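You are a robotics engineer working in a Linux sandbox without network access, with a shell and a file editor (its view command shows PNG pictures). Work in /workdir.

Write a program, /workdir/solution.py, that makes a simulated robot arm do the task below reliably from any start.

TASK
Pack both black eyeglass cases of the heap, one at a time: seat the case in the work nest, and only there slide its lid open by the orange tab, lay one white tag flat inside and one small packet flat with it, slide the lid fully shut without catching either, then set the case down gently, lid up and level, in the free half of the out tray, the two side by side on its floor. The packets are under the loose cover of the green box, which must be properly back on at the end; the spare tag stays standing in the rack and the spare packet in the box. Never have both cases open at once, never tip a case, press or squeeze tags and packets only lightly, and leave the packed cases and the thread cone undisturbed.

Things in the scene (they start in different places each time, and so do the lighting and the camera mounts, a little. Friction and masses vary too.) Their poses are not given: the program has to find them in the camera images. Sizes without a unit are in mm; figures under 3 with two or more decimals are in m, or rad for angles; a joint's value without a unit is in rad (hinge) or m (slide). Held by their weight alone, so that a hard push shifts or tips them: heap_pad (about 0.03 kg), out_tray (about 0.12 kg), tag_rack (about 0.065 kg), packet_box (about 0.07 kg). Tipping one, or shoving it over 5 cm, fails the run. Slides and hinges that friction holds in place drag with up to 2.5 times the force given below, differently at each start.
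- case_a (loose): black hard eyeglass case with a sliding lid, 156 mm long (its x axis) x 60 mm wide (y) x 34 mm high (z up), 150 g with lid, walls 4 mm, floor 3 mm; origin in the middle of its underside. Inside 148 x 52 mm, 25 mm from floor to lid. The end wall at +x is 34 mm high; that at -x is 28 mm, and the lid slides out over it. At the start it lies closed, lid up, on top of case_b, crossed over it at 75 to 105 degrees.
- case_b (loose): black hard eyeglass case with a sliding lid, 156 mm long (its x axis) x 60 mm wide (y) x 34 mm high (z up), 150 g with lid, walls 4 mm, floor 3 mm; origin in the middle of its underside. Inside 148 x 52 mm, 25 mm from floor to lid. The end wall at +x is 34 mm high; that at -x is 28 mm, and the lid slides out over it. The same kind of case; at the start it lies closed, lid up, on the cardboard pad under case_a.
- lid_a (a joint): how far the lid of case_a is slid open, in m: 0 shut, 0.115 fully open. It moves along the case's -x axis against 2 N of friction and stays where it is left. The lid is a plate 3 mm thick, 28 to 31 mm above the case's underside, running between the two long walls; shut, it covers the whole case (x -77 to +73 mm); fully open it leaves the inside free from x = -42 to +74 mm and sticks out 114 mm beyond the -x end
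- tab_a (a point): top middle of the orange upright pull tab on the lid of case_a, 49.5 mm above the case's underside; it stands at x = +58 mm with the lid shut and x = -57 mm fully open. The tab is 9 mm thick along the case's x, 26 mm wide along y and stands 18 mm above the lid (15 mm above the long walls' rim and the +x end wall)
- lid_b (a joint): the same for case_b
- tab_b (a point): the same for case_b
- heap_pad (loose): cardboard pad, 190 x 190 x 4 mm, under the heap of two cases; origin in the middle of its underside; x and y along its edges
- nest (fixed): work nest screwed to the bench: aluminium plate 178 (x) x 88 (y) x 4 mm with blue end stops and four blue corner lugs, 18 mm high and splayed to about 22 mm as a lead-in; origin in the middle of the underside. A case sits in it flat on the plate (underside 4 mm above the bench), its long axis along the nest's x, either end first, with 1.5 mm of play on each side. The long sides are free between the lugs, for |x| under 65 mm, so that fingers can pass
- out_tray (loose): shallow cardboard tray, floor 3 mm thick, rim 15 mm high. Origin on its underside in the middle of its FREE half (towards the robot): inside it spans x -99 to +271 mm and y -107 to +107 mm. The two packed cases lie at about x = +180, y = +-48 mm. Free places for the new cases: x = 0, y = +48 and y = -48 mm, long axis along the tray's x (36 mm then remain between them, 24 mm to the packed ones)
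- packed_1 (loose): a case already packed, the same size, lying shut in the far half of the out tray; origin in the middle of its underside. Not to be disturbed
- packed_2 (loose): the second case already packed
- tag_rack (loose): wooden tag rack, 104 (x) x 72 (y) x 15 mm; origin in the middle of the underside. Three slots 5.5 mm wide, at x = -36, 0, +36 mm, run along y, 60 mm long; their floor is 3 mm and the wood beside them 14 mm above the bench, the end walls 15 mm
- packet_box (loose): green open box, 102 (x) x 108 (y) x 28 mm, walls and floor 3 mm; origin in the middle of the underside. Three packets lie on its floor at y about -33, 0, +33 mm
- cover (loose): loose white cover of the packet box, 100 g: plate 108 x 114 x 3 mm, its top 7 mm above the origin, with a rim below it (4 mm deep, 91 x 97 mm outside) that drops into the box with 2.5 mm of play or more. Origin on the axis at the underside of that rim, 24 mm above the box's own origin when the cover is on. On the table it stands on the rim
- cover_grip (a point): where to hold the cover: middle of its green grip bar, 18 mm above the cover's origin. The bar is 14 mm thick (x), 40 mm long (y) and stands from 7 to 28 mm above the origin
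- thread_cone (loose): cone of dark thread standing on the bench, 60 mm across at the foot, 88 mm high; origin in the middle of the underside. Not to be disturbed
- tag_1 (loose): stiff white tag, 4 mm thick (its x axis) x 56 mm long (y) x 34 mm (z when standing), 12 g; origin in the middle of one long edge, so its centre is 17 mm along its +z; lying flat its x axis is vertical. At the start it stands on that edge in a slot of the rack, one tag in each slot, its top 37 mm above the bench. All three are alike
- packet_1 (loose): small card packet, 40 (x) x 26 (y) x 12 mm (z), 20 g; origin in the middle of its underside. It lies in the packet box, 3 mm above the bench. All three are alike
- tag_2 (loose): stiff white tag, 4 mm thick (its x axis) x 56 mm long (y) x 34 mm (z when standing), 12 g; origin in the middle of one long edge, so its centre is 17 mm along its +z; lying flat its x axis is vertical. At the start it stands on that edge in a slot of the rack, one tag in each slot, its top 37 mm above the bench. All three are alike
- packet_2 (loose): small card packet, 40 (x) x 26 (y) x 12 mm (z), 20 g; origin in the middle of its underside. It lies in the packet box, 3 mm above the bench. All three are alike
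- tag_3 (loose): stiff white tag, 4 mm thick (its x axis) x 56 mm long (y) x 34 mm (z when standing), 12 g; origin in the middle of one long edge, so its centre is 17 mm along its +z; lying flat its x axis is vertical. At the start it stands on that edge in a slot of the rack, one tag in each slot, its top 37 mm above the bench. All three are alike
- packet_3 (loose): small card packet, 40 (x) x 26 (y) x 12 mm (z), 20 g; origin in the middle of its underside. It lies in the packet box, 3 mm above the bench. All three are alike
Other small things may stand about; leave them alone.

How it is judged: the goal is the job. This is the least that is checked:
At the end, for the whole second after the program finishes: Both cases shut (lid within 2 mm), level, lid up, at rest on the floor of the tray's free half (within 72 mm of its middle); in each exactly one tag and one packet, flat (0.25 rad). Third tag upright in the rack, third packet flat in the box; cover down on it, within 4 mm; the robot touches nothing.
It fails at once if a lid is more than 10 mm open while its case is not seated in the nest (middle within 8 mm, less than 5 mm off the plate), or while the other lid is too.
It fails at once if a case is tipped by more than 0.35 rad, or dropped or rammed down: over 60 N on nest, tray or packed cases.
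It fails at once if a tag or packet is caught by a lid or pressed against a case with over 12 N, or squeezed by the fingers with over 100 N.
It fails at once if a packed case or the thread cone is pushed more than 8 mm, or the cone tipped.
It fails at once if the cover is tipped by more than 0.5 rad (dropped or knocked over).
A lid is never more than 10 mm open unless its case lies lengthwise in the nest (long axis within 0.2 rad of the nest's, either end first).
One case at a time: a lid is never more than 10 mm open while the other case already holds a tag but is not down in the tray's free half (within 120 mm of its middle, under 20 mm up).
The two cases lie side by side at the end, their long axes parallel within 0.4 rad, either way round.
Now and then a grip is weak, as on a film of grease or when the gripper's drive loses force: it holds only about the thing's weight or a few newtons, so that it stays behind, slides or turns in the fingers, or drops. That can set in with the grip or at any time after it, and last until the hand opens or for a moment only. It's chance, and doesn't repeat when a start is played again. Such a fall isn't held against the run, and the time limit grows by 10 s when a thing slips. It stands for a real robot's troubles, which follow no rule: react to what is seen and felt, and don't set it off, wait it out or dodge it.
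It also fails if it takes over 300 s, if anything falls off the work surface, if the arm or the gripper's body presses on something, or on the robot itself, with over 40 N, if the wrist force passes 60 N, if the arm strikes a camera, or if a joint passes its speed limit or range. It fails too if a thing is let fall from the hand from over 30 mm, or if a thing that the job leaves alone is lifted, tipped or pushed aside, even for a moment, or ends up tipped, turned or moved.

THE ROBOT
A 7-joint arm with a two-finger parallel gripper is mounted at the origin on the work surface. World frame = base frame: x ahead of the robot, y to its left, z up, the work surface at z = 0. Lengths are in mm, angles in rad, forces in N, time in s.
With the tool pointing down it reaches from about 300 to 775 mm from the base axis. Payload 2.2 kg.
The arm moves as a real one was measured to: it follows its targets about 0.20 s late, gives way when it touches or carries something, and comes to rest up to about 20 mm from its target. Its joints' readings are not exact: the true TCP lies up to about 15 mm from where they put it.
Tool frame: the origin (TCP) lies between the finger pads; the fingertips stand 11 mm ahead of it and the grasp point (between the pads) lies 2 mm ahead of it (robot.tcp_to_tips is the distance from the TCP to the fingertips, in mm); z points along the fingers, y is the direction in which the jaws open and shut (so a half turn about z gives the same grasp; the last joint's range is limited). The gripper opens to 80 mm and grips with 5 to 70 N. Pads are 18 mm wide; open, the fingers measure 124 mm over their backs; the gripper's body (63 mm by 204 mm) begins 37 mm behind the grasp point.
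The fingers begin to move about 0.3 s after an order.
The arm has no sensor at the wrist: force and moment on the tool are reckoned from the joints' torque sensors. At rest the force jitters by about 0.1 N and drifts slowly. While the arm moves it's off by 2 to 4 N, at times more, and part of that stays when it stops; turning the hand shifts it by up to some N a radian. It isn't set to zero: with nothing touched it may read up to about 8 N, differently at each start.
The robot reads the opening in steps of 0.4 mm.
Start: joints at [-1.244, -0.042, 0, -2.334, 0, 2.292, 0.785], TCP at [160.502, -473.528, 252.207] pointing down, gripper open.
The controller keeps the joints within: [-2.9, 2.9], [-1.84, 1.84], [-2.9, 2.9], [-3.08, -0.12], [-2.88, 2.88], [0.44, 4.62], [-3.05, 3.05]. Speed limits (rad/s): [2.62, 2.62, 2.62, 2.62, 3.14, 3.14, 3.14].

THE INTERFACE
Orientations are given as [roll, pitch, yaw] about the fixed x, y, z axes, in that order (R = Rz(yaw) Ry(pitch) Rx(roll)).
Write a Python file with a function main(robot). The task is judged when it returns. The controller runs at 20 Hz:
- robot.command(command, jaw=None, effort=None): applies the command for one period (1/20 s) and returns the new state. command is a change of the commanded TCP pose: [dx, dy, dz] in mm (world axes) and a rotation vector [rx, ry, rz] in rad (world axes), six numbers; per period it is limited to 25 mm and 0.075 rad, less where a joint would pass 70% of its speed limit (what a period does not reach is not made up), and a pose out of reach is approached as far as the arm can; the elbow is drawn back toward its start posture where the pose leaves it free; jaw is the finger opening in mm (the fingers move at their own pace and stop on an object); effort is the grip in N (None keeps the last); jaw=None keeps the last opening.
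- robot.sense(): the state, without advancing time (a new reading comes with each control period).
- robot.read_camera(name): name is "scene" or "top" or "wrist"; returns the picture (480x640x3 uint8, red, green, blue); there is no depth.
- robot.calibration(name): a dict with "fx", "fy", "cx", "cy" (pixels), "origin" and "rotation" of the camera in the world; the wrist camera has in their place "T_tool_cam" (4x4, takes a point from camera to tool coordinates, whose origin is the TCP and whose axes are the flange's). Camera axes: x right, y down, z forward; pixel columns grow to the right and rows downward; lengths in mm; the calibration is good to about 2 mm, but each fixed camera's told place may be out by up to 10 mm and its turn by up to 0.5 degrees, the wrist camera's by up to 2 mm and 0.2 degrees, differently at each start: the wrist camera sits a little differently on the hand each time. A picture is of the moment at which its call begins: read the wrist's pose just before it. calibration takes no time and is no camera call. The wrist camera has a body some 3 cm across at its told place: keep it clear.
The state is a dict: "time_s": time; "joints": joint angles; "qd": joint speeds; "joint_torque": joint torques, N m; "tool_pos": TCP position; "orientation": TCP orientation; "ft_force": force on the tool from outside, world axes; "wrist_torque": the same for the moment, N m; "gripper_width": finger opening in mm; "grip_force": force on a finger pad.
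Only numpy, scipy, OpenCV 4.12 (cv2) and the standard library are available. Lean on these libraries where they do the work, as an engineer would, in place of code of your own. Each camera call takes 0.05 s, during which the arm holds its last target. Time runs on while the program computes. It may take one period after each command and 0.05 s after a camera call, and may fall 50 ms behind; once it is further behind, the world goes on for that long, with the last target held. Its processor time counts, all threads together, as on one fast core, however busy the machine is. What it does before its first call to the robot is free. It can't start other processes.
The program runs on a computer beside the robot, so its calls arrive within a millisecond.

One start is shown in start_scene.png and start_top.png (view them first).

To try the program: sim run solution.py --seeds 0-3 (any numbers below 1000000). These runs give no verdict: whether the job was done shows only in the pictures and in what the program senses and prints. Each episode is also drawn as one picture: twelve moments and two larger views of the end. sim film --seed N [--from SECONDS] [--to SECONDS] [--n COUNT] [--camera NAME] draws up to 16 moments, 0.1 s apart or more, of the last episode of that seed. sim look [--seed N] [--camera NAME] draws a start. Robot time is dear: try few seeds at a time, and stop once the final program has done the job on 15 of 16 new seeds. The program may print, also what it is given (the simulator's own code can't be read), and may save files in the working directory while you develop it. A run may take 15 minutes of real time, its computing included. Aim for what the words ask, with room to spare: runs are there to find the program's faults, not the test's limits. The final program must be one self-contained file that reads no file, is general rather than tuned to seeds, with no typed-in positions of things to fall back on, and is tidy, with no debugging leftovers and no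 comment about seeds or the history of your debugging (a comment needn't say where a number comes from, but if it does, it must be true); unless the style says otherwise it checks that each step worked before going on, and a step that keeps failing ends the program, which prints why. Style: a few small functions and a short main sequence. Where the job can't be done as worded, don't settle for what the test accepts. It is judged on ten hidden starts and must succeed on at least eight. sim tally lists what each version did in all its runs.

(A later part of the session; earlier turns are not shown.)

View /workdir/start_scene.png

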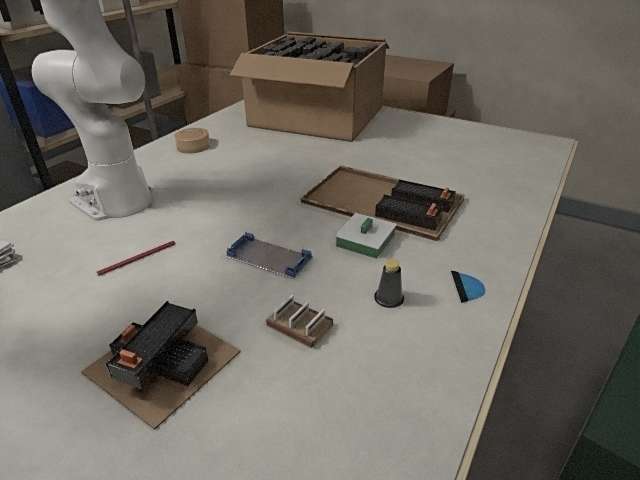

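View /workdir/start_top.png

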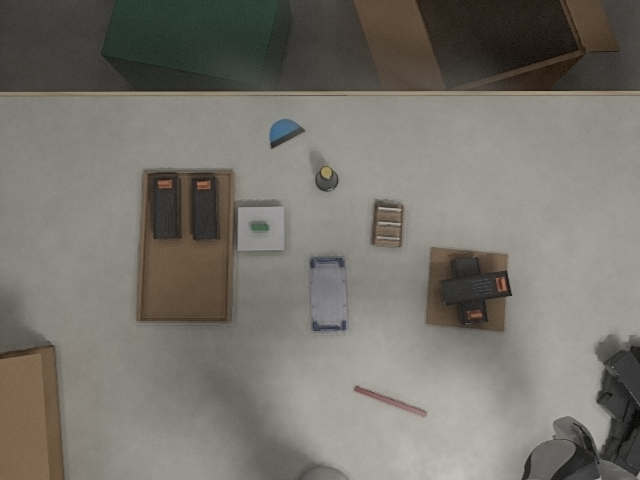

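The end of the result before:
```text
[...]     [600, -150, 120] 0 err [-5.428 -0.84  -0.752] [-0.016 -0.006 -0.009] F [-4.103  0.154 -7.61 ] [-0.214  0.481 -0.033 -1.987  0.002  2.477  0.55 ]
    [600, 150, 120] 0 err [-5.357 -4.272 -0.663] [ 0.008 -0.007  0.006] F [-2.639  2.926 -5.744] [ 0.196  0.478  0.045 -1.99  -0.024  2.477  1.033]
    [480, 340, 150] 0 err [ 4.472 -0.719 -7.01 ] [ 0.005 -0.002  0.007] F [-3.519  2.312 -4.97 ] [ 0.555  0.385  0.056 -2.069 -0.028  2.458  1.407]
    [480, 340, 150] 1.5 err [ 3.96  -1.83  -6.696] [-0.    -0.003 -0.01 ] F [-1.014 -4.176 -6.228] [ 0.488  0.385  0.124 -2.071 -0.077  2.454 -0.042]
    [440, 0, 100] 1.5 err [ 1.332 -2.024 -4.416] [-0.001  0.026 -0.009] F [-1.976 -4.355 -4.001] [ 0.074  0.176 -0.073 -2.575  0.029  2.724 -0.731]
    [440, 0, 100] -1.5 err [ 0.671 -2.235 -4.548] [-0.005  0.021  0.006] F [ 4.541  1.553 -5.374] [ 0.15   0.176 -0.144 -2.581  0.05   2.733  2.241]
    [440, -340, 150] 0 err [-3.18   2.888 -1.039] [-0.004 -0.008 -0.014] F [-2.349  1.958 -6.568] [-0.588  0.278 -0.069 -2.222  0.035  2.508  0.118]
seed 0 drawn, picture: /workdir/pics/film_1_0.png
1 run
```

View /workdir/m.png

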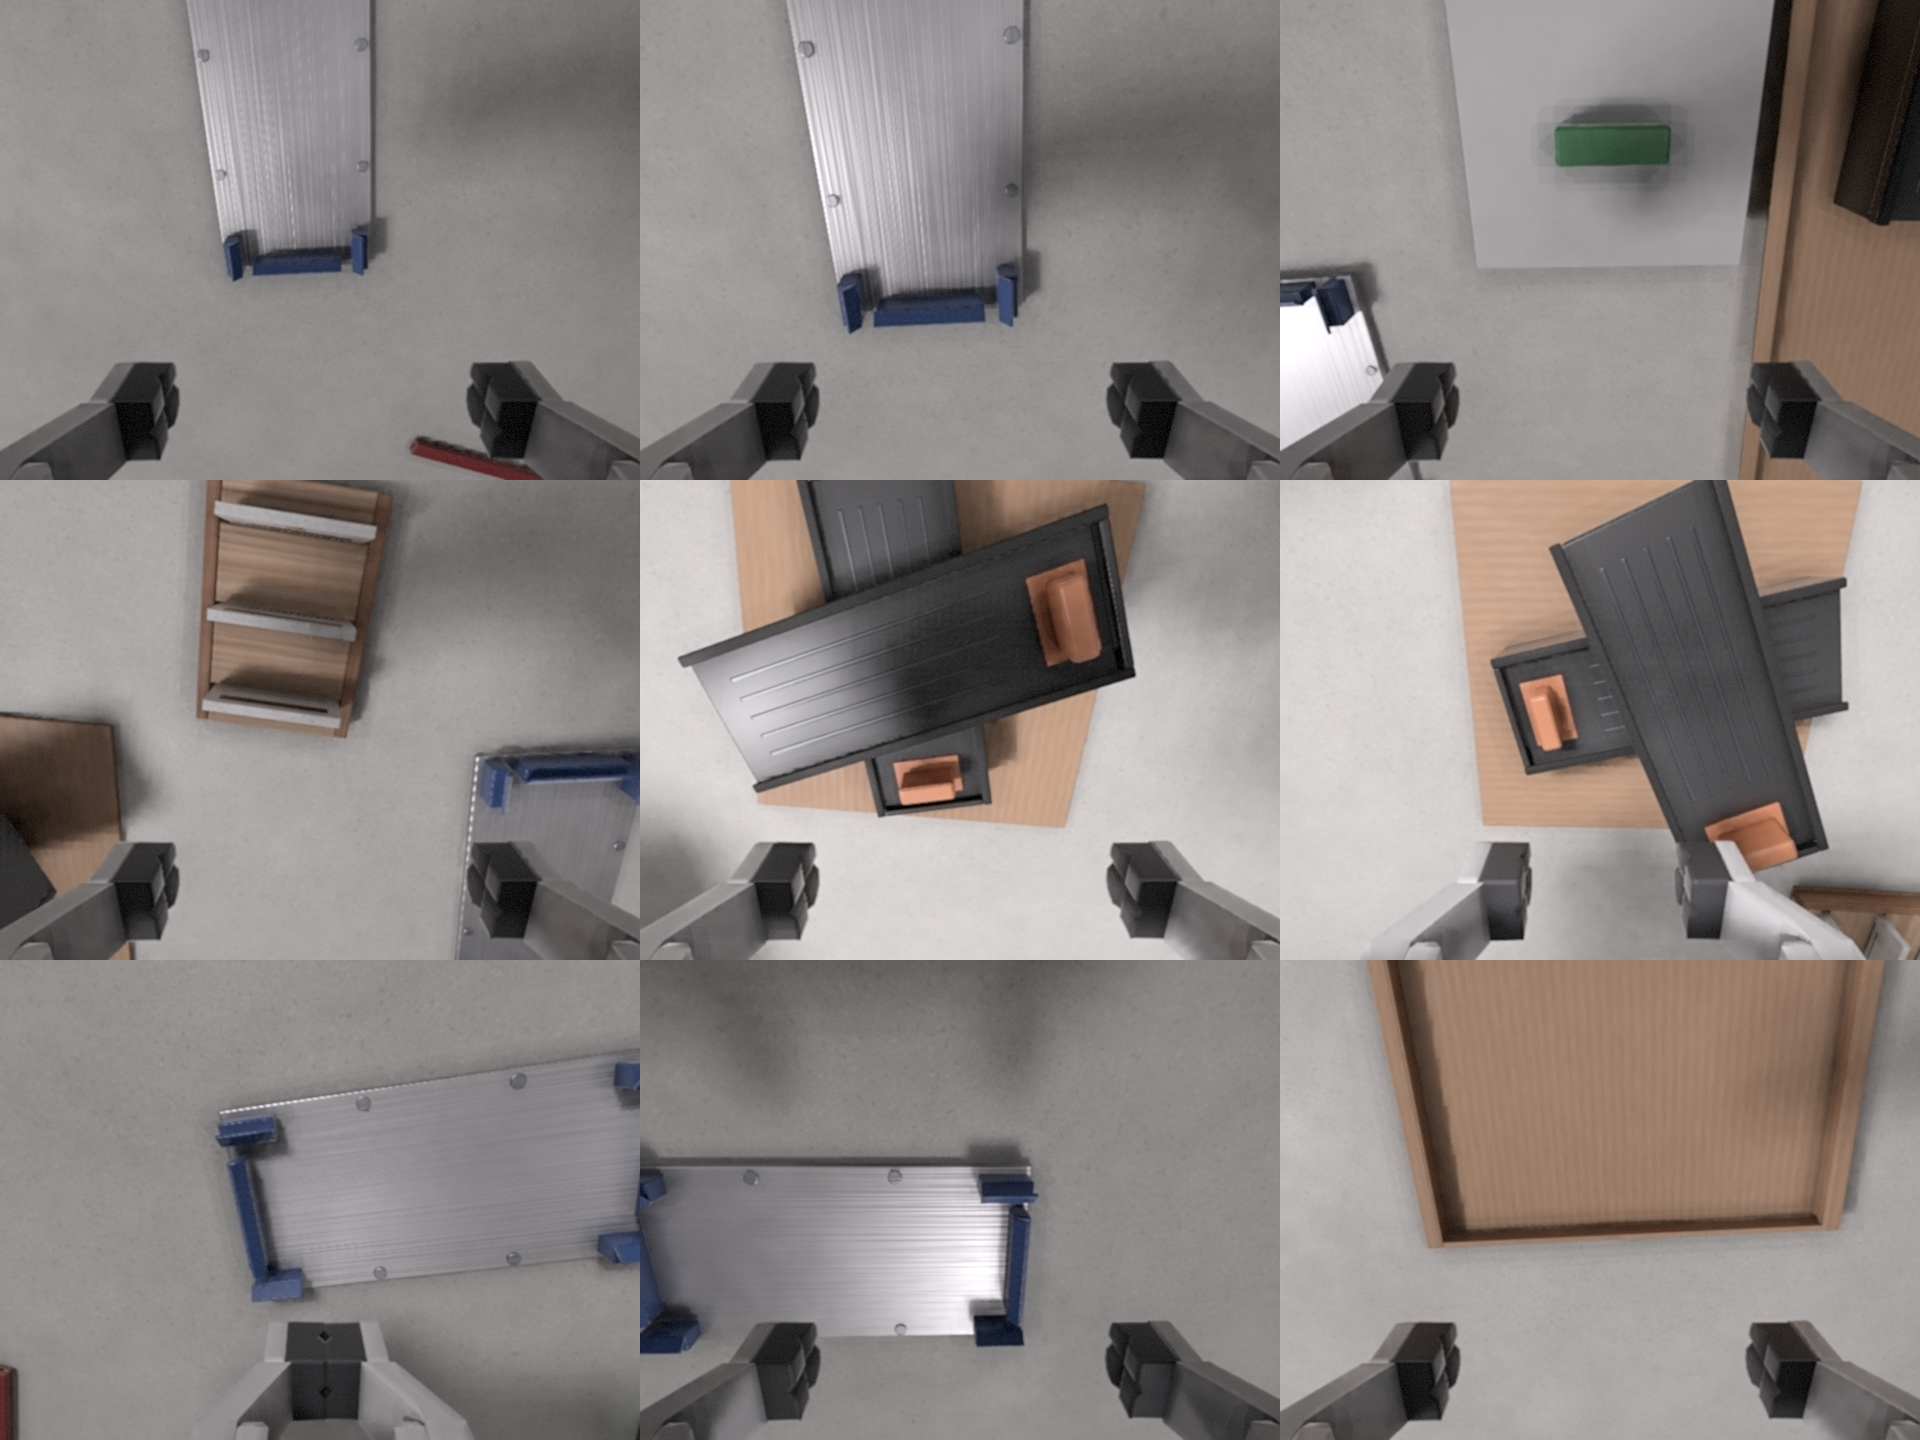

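```bash
cd /workdir; cat > plot.py <<'E'
import numpy as np,cv2
def plot(t,panels,fn='m.png',W=1800,H=260):
    out=[]
    for name,Y in panels:
        Y=np.asarray(Y,float).reshape(len(t),-1); im=np.full((H,W,3),255,np.uint8)
        lo,hi=np.nanmin(Y),np.nanmax(Y)+1e-6
        X=((np.asarray(t)-t[0])/(t[-1]-t[0])*(W-70)+60)
        for v in np.linspace(lo,hi,6):
            y=int(H-15-(v-lo)/(hi-lo)*(H-30)); cv2.line(im,(60,y),(W,y),(225,)*3); cv2.putText(im,'%.3g'%v,(0,y),0,.45,(0,0,0))
        st=max(1,int((t[-1]-t[0])/30))
        for tt in range(int(t[0])+1,int(t[-1])+1,st):
            x=int((tt-t[0])/(t[-1]-t[0])*(W-70)+60); cv2.line(im,(x,0),(x,H),(225,)*3); cv2.putText(im,str(tt),(x,H-2),0,.4,(0,0,0))
        for k in range(Y.shape[1]):
            cv2.polylines(im,[np.c_[X,H-15-(Y[:,k]-lo)/(hi-lo)*(H-30)].astype(np.int32)],False,[(0,0,255),(0,160,0),(255,0,0),(0,0,0),(200,0,200),(0,160,200),(160,160,0)][k],1,16)
        cv2.putText(im,name,(70,15),0,.6,(0,0,0)); out.append(im)
    cv2.imwrite(fn,np.vstack(out))
E
python3 -c "
import pickle,numpy as np
from plot import plot
from scipy.spatial.transform import Rotation as Ro
c,t,l,s=pickle.load(open('d/p1.pk','rb'))
P=np.array([a[0] for a in l]);M=np.array([a[2]['tool_pos'] for a in l]);T=np.array([a[2]['time_s'] for a in l])
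Pd=np.vstack([P[:1]]*3+[P[:-3]]);Pd4=np.vstack([P[:1]]*4+[P[:-4]])
Rr=[(Ro.from_euler('xyz',l[i][2]['orientation'])*Ro.from_rotvec(l[max(0,i-3)][1]).inv()).as_rotvec() for i in range(len(l))]
plot(T,[('P',P),('err3',M-Pd),('err4',M-Pd4),('rot',Rr),('F',[a[2]['ft_force'] for a in l]),('w',[a[2]['gripper_width'] for a in l])])
print(np.diff(M[140:160],axis=0))
print([ (round(a[2]['time_s'],2),a[2]['gripper_width']) for a in l[500:540]])"
```

View /workdir/m.png

```text
[[ 4.11133059e-04 -9.91925112e-04  1.15841012e-03]
 [ 1.52013297e-03 -8.43143117e-04  7.51810992e-04]
 [-3.66197007e-04  1.43701145e-03  3.35743081e-04]
 [-5.32244438e-05  1.11832048e-03 -2.15940574e-04]
 [-1.34896474e-03  3.17700212e-03 -2.34373495e-03]
 [ 5.55751862e-04  3.44138907e-03  9.72710351e-04]
 [-1.47995552e-03  2.18763105e-03 -2.95976007e-03]
 [ 5.61581010e-04  4.62949338e-03 -2.52716512e-05]
 [-2.00734432e-03  7.58239971e-03 -3.73999935e-03]
 [ 7.24260644e-05  8.66139390e-03 -1.48141559e-03]
 [-1.92630935e-03  2.11152809e-02 -5.89140145e-03]
 [ 4.96525044e-04  1.28619319e-02 -4.00489953e-02]
 [ 5.87726439e-02  7.64323713e-03 -1.52303432e-01]
 [ 1.28269693e-01 -1.42415843e-02 -3.86145060e-01]
 [ 1.81413673e-01 -2.22049992e-02 -7.40750719e-01]
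 [ 2.15215404e-01 -2.67536712e-02 -1.18701875e+00]
 [ 2.27406044e-01 -2.66808438e-02 -1.68393145e+00]
 [ 2.18440402e-01 -2.18585648e-02 -2.18869319e+00]
 [ 1.95688517e-01 -2.47451031e-02 -2.65903887e+00]]
[(25.65, 80.67399999999999), (25.7, 80.67399999999999), (25.75, 80.67399999999999), (25.8, 80.67399999999999), (25.85, 80.67399999999999), (25.9, 80.67399999999999), (26.0, 80.67399999999999), (26.05, 80.67399999999999), (26.1, 80.67399999999999), (26.15, 80.67399999999999), (26.2, 80.67399999999999), (26.25, 80.67399999999999), (26.3, 78.358), (26.35, 74.49799999999999), (26.4, 69.48), (26.45, 64.848), (26.5, 59.83), (26.55, 54.812), (26.6, 49.794), (26.65, 44.776), (26.7, 41.688), (26.75, 40.53), (26.8, 40.144), (26.85, 40.144), (26.9, 40.144), (26.95, 40.144), (27.0, 40.144), (27.05, 40.144), (27.1, 40.144), (27.15, 40.144), (27.2, 40.144), (27.25, 40.144), (27.3, 40.144), (27.35, 40.144), (27.4, 40.144), (27.45, 40.144), (27.5, 40.144), (27.55, 40.144), (27.6, 40.144), (27.65, 40.144)]
```

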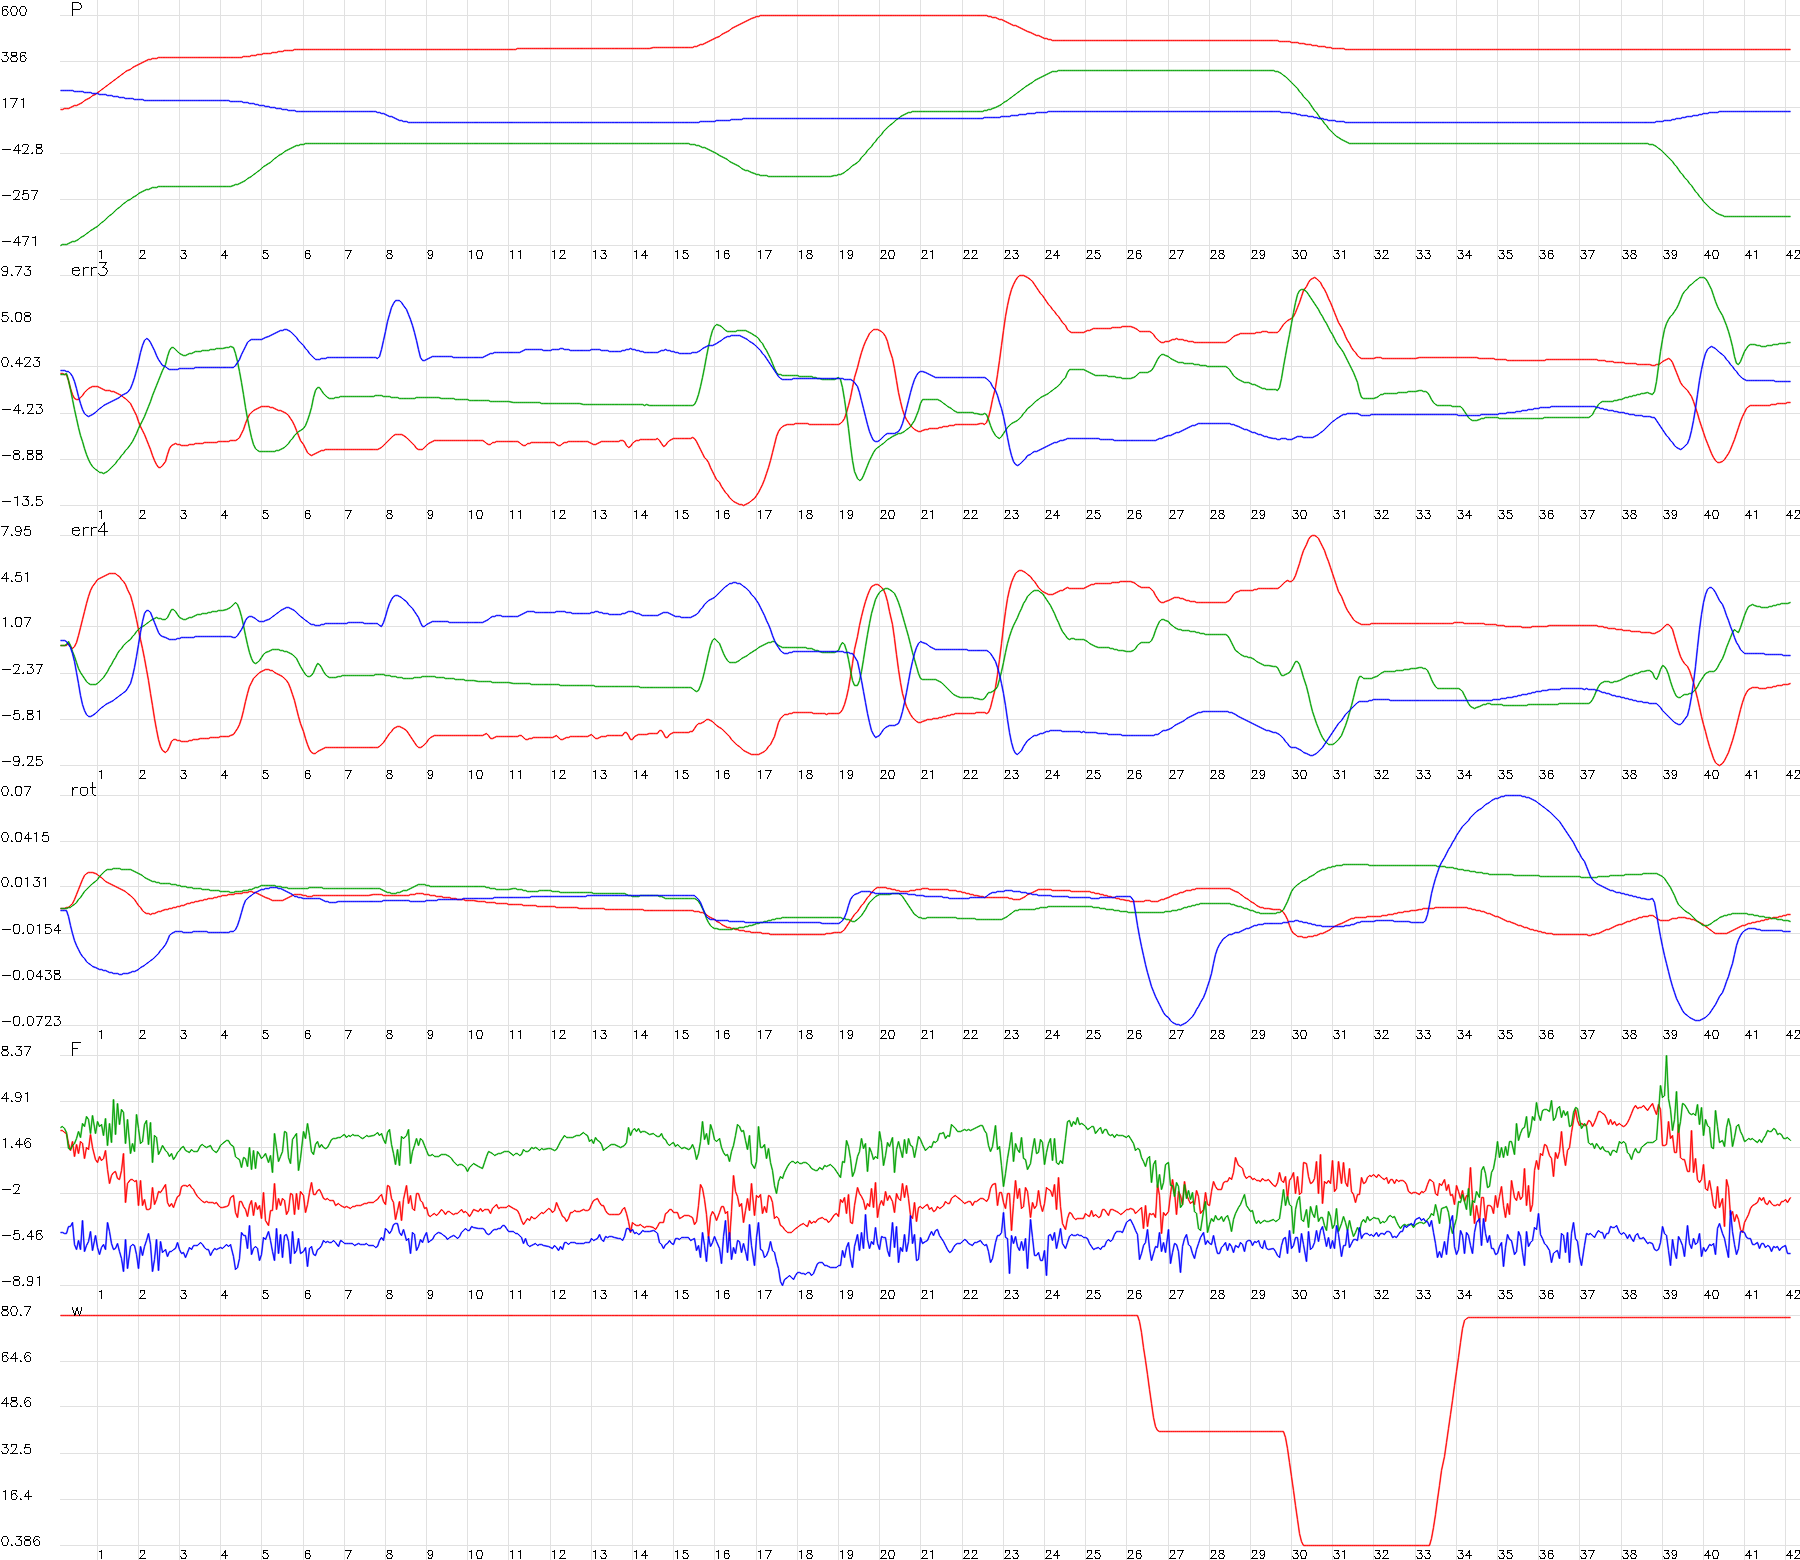

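```bash
cd /workdir; python3 -c "
import pickle,numpy as np,cv2
np.set_printoptions(precision=3,suppress=True,linewidth=160)
from scipy.spatial.transform import Rotation as Ro
c,t,l,s=pickle.load(open('d/p1.pk','rb'))
P=np.array([a[0] for a in l]);M=np.array([a[2]['tool_pos'] for a in l])
dP=np.diff(P,axis=0);dM=np.diff(M,axis=0)
for rng in ((12,len(dP)),(200,300)):
  for ax in range(3):
    A=np.array([dP[i-11:i+1,ax][::-1] for i in range(*rng)]);b=dM[rng[0]:rng[1],ax]
    h=np.linalg.lstsq(A,b,rcond=1e-3)[0];print(h,h.sum(),(h*np.arange(12)).sum())
print(np.c_[dP[278:296,0],dM[278:296,0]].T)
z=lambda i,x,y:cv2.resize(s[i][1][y:y+160,x:x+213,::-1],None,fx=3,fy=3,interpolation=cv2.INTER_CUBIC)
I=[z(2,180,220),z(13,180,120),z(13,180,220),z(14,250,190),z(11,340,20),z(10,180,100),z(1,0,320),z(1,420,320),z(13,220,320)]
cv2.imwrite('m.png',np.vstack([np.hstack(I[i:i+3]) for i in (0,3,6)]))"
```

View /workdir/m.png

```text
[ 0.212 -0.294  0.349  0.116  0.118  0.394 -0.171  0.249  0.104 -0.284  0.45  -0.269] 0.9737700117063884 3.7249142057296334
[ 0.006  0.012  0.193  0.087  0.328  0.287 -0.064  0.237 -0.048 -0.153  0.529 -0.416] 0.9988780159516282 3.6400971925523544
[-0.058  0.137 -0.118  0.441 -0.027  0.432  0.098  0.012  0.302 -0.532  0.853 -0.564] 0.9771390869078704 3.92067904629301
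[ 0.016 -0.009  0.169  0.23   0.237  0.166  0.132  0.047  0.046  0.006  0.006  0.002] 1.048920548162677 4.4322422241420645
[0.    0.014 0.119 0.2   0.156 0.    0.    0.    0.    0.    0.    0.   ] 0.4905478242960883 1.4798365576878454
[ 0.065 -0.111  0.697  0.163  0.593  0.     0.     0.     0.     0.     0.     0.   ] 1.4068692108622791 4.145567078736506
[[0.    0.312 0.688 0.688 0.312 0.    0.    0.    0.    0.    0.    0.    0.    0.    0.    0.    0.    0.28 ]
 [0.003 0.007 0.005 0.059 0.186 0.349 0.428 0.398 0.297 0.195 0.112 0.057 0.03  0.009 0.003 0.004 0.003 0.005]]
```

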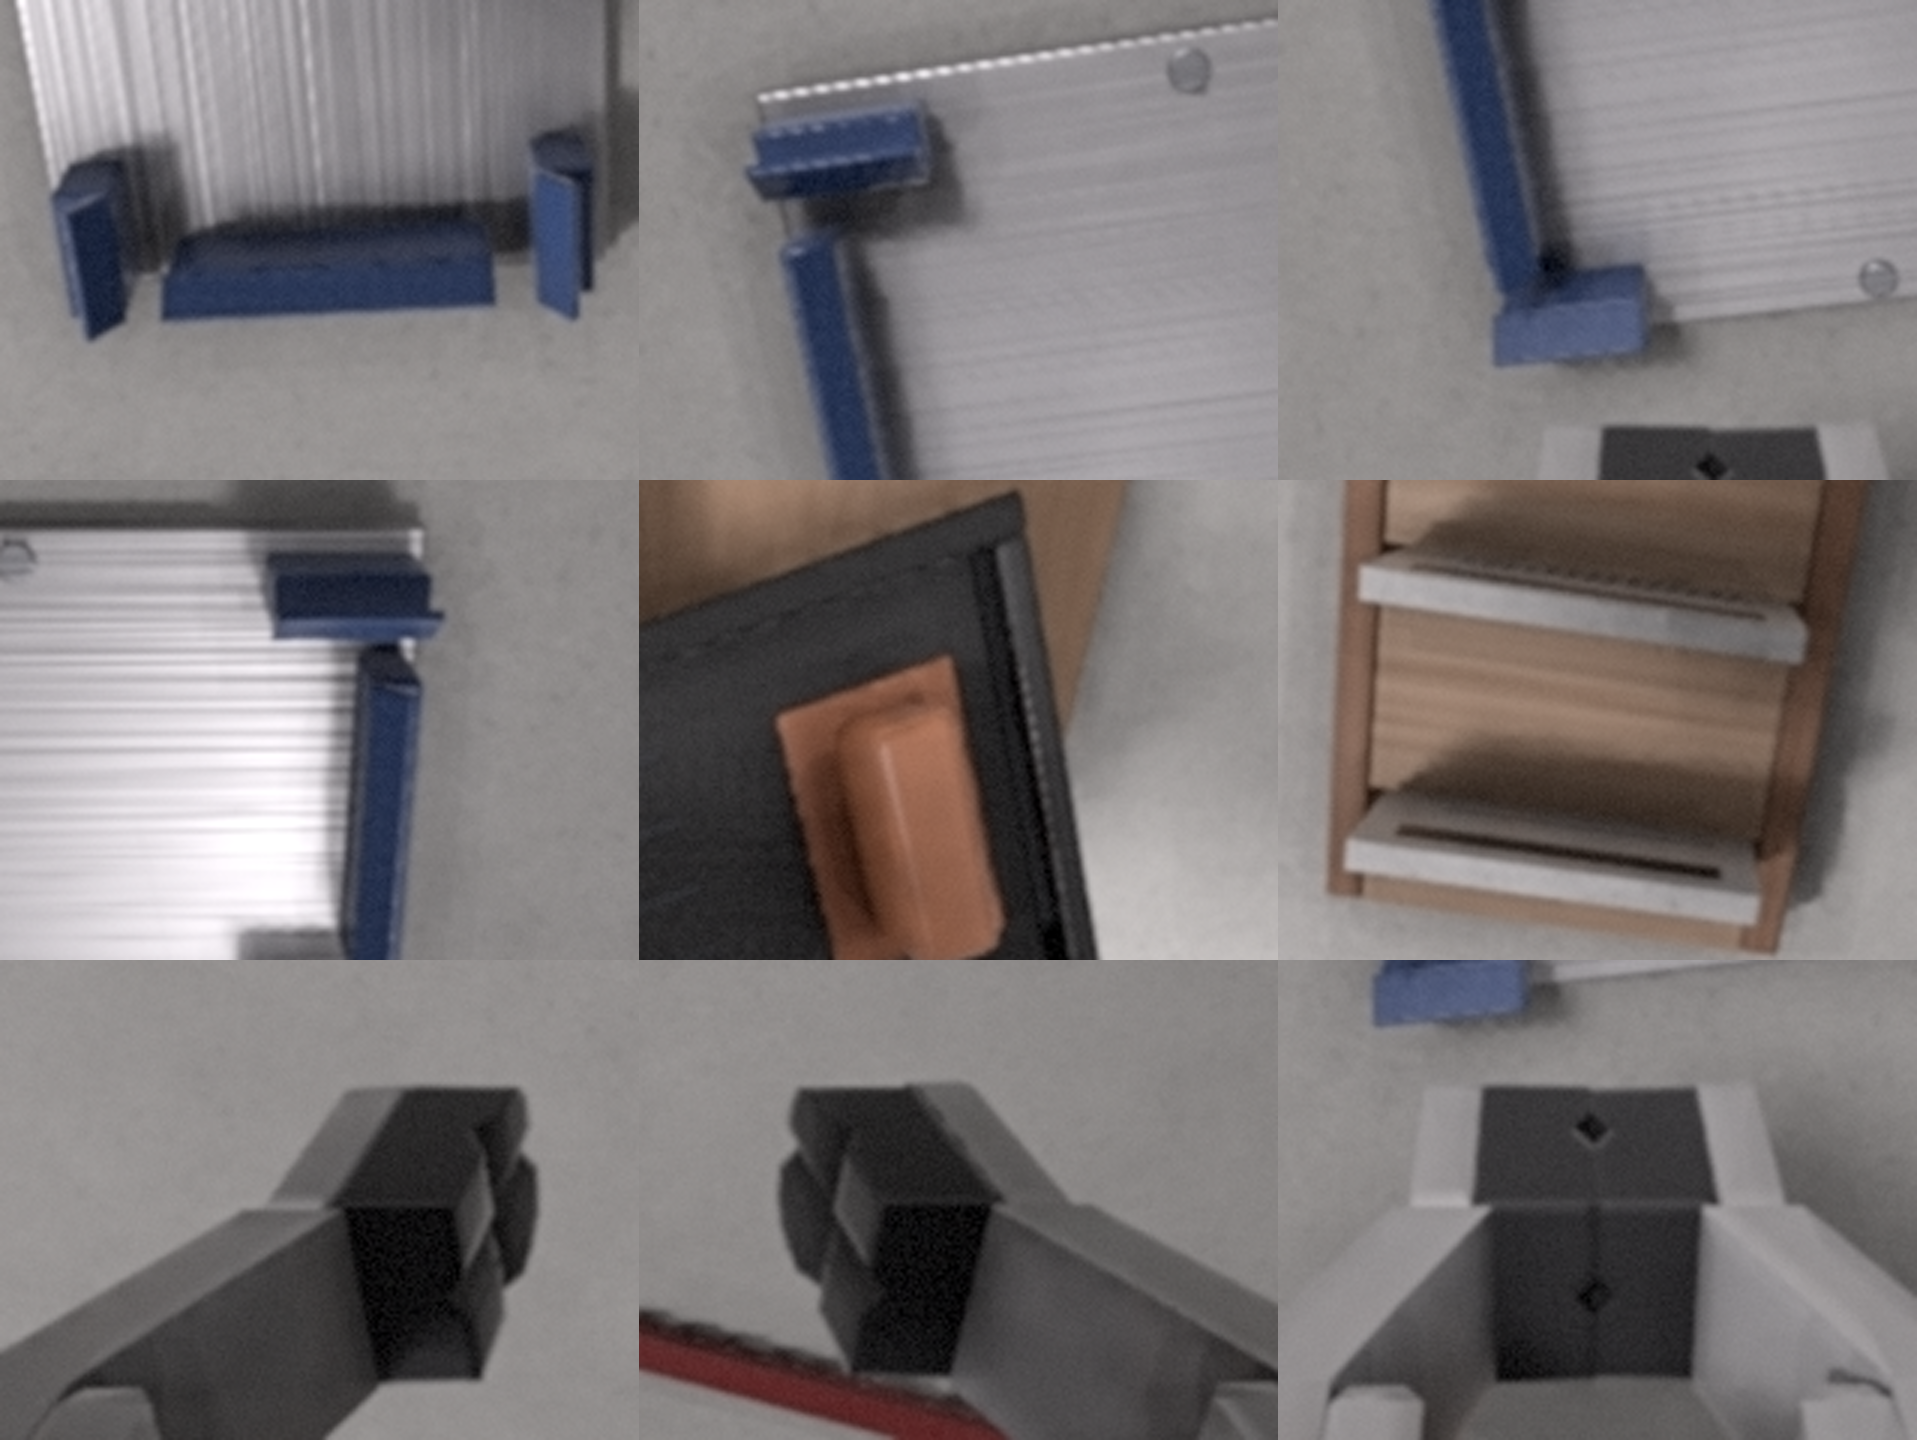

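```bash
cd /workdir; cat > p2.py <<'E'
import numpy as np, cv2, pickle
from scipy.spatial.transform import Rotation as Ro
np.set_printoptions(precision=3,suppress=True,linewidth=160)
LAG=1-np.cumsum([0,0,.16,.22,.22,.16,.12,.06,.04,.02])
def down(yaw,lean=0): return Ro.from_euler('xyz',[np.pi,lean,yaw])
class Arm:
    def __init__(s,r):
        s.r=r; s.s=r.sense(); s.p=np.array(s.s['tool_pos']); s.R=Ro.from_euler('xyz',s.s['orientation'])
        s.sp,s.sR=s.p.copy(),s.R; s.hist=[]; s.bias=np.zeros(6); s.log=[]; s.jaw=80; s.eff=20
    def step(s,gain=.3):
        st=s.r.sense(); t=st['time_s']
        s.hist=[(u,d) for u,d in s.hist if t-u<.5]
        pend=sum((d*np.interp((t-u)*20-1,range(10),LAG) for u,d in s.hist),np.zeros(6))
        e=np.r_[st['tool_pos']-s.sp,(Ro.from_euler('xyz',st['orientation'])*s.sR.inv()).as_rotvec()]+pend
        s.bias+=gain*(e-s.bias)
        d=np.r_[s.p-s.bias[:3]-s.sp,(Ro.from_rotvec(-s.bias[3:])*s.R*s.sR.inv()).as_rotvec()]
        d/=max(1,np.linalg.norm(d[:3])/24,np.linalg.norm(d[3:])/.07)
        s.s=s.r.command(d,jaw=s.jaw,effort=s.eff); s.hist.append((t,d)); s.sp=s.sp+d[:3]; s.sR=Ro.from_rotvec(d[3:])*s.sR
        s.log.append((s.p.copy(),s.R.as_rotvec(),s.s,s.bias.copy()))
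    def go(s,p,R,v=300,hold=12,gain=.3):
        p0,R0=s.p,s.R; dp=np.array(p)-p0; dr=(R*R0.inv()).as_rotvec()
        L=np.linalg.norm(dp); n=int(20*max(1.5*L/v,np.sqrt(6*L/1200),1.5*np.linalg.norm(dr)/1.3,.15))+1
        for i in range(1,n+hold+1):
            u=min(1,i/n); u=u*u*(3-2*u); s.p=p0+u*dp; s.R=Ro.from_rotvec(u*dr)*R0; s.step(gain)
def main(r):
    a=Arm(r); cal={n:r.calibration(n) for n in ('top','scene','wrist')}
    top=r.read_camera('top'); shots=[]
    def shot(): shots.append((r.sense(),r.read_camera('wrist')))
    N=np.array([468,15,0]); 
    def at(d,yaw=0,lean=0): a.go(N+d,down(yaw,lean)); shot()
    at([0,0,150]); at([0,0,110]); at([0,0,70]); at([0,0,35]);at([0,0,150])
    for d in ([80,0,150],[-80,0,150],[0,80,150],[0,-80,150]): at(d); at([0,0,150])
    at([0,0,150],1.57);at([0,0,100],1.57);at([0,0,60],1.57);at([0,0,60],1.57,.35);at([0,0,100],-1.57); at([0,0,100],0,-.5)
    at([0,0,30]); a.jaw=30; a.go(N+[0,0,30],down(0),hold=20)
    f0=a.s['ft_force'][2]
    for i in range(150):
        a.p=a.p-[0,0,.4]; a.step(np.array([.3,.3,0,.3,.3,.3]))
        if a.s['ft_force'][2]-f0>15: break
    for i in range(20): a.step(0)
    shot()
    a.go(N+[0,0,120],down(0)); a.jaw=80
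    pickle.dump((cal,top,a.log,shots),open('d/p2.pk','wb'))
E
sim run p2.py --seeds 0; python3 -c "
import pickle,numpy as np
from plot import plot
from scipy.spatial.transform import Rotation as Ro
c,t,l,s=pickle.load(open('d/p2.pk','rb'))
P=np.array([a[0] for a in l]);M=np.array([a[2]['tool_pos'] for a in l]);T=np.array([a[2]['time_s'] for a in l])
h=[0,0,.16,.22,.22,.16,.12,.06,.04,.02]
Pd=sum(h[k]*np.vstack([P[:1]]*k+[P[:len(P)-k]]) for k in range(10))
Rr=[(Ro.from_euler('xyz',l[i][2]['orientation'])*Ro.from_rotvec(l[max(0,i-4)][1]).inv()).as_rotvec() for i in range(len(l))]
plot(T,[('P',P),('err',np.clip(M-Pd,-4,4)),('bias',[a[3][:3] for a in l]),('rot',np.clip(Rr,-.02,.02)),('F',[a[2]['ft_force'] for a in l])])
for a in l[-75:-25:2]: print(a[0][2].round(2),a[2]['tool_pos'].round(2),a[2]['ft_force'].round(1))"
```

View /workdir/m.png

```text
seed 0: ran (41.0 s)
  peaks (forces smoothed over 0.04 s; joint_speed as a share of its limit): {'wrist_N': 18.09, 'joint_speed': 0.71}
seed 0 drawn, picture: /workdir/pics/film_2_0.png
1 run
14.4 [467.19  14.94  23.64] [-3.1  0.9 -4.5]
13.6 [467.    14.98  22.9 ] [-2.5  0.5 -3.5]
12.8 [466.79  15.    22.1 ] [-2.   1.2 -3.7]
12.0 [466.59  15.    21.3 ] [-1.3  1.6 -4.3]
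11.2 [466.42  15.01  20.55] [-2.6  1.7 -5.3]
10.4 [466.42  15.02  20.28] [-5.5  1.6 -0.1]
9.6 [466.43  15.04  20.23] [-6.1  1.7  3.1]
8.8 [466.44  15.06  20.22] [-6.8  1.8  3.5]
8.0 [466.45  15.07  20.21] [-7.5  1.7  4.4]
7.2 [466.47  15.08  20.21] [-7.9  1.9  5.5]
6.4 [466.48  15.08  20.2 ] [-8.3  2.   6.4]
5.6 [466.49  15.09  20.2 ] [-9.   1.9  7. ]
4.8 [466.5   15.1   20.19] [-9.5  1.8  8.1]
4.0 [466.51  15.1   20.19] [-10.    1.7   8.8]
4.0 [466.52  15.11  20.19] [-10.6   1.6   9.4]
4.0 [466.54  15.11  20.19] [-10.7   1.6   9.8]
4.0 [466.55  15.12  20.19] [-10.9   1.5  10. ]
4.0 [466.56  15.12  20.2 ] [-11.1   1.3  10.2]
4.0 [466.57  15.13  20.2 ] [-11.1   1.1  10.3]
4.0 [466.57  15.13  20.2 ] [-11.1   1.2  10.3]
4.0 [466.58  15.13  20.21] [-11.2   1.4  10.3]
4.0 [466.58  15.14  20.21] [-11.3   1.3  10.2]
4.0 [466.58  15.14  20.21] [-11.2   1.1  10.1]
4.0 [466.58  15.14  20.21] [-11.   1.  10.]
8.98 [466.58  15.15  20.21] [-10.9   1.1  10.5]
```

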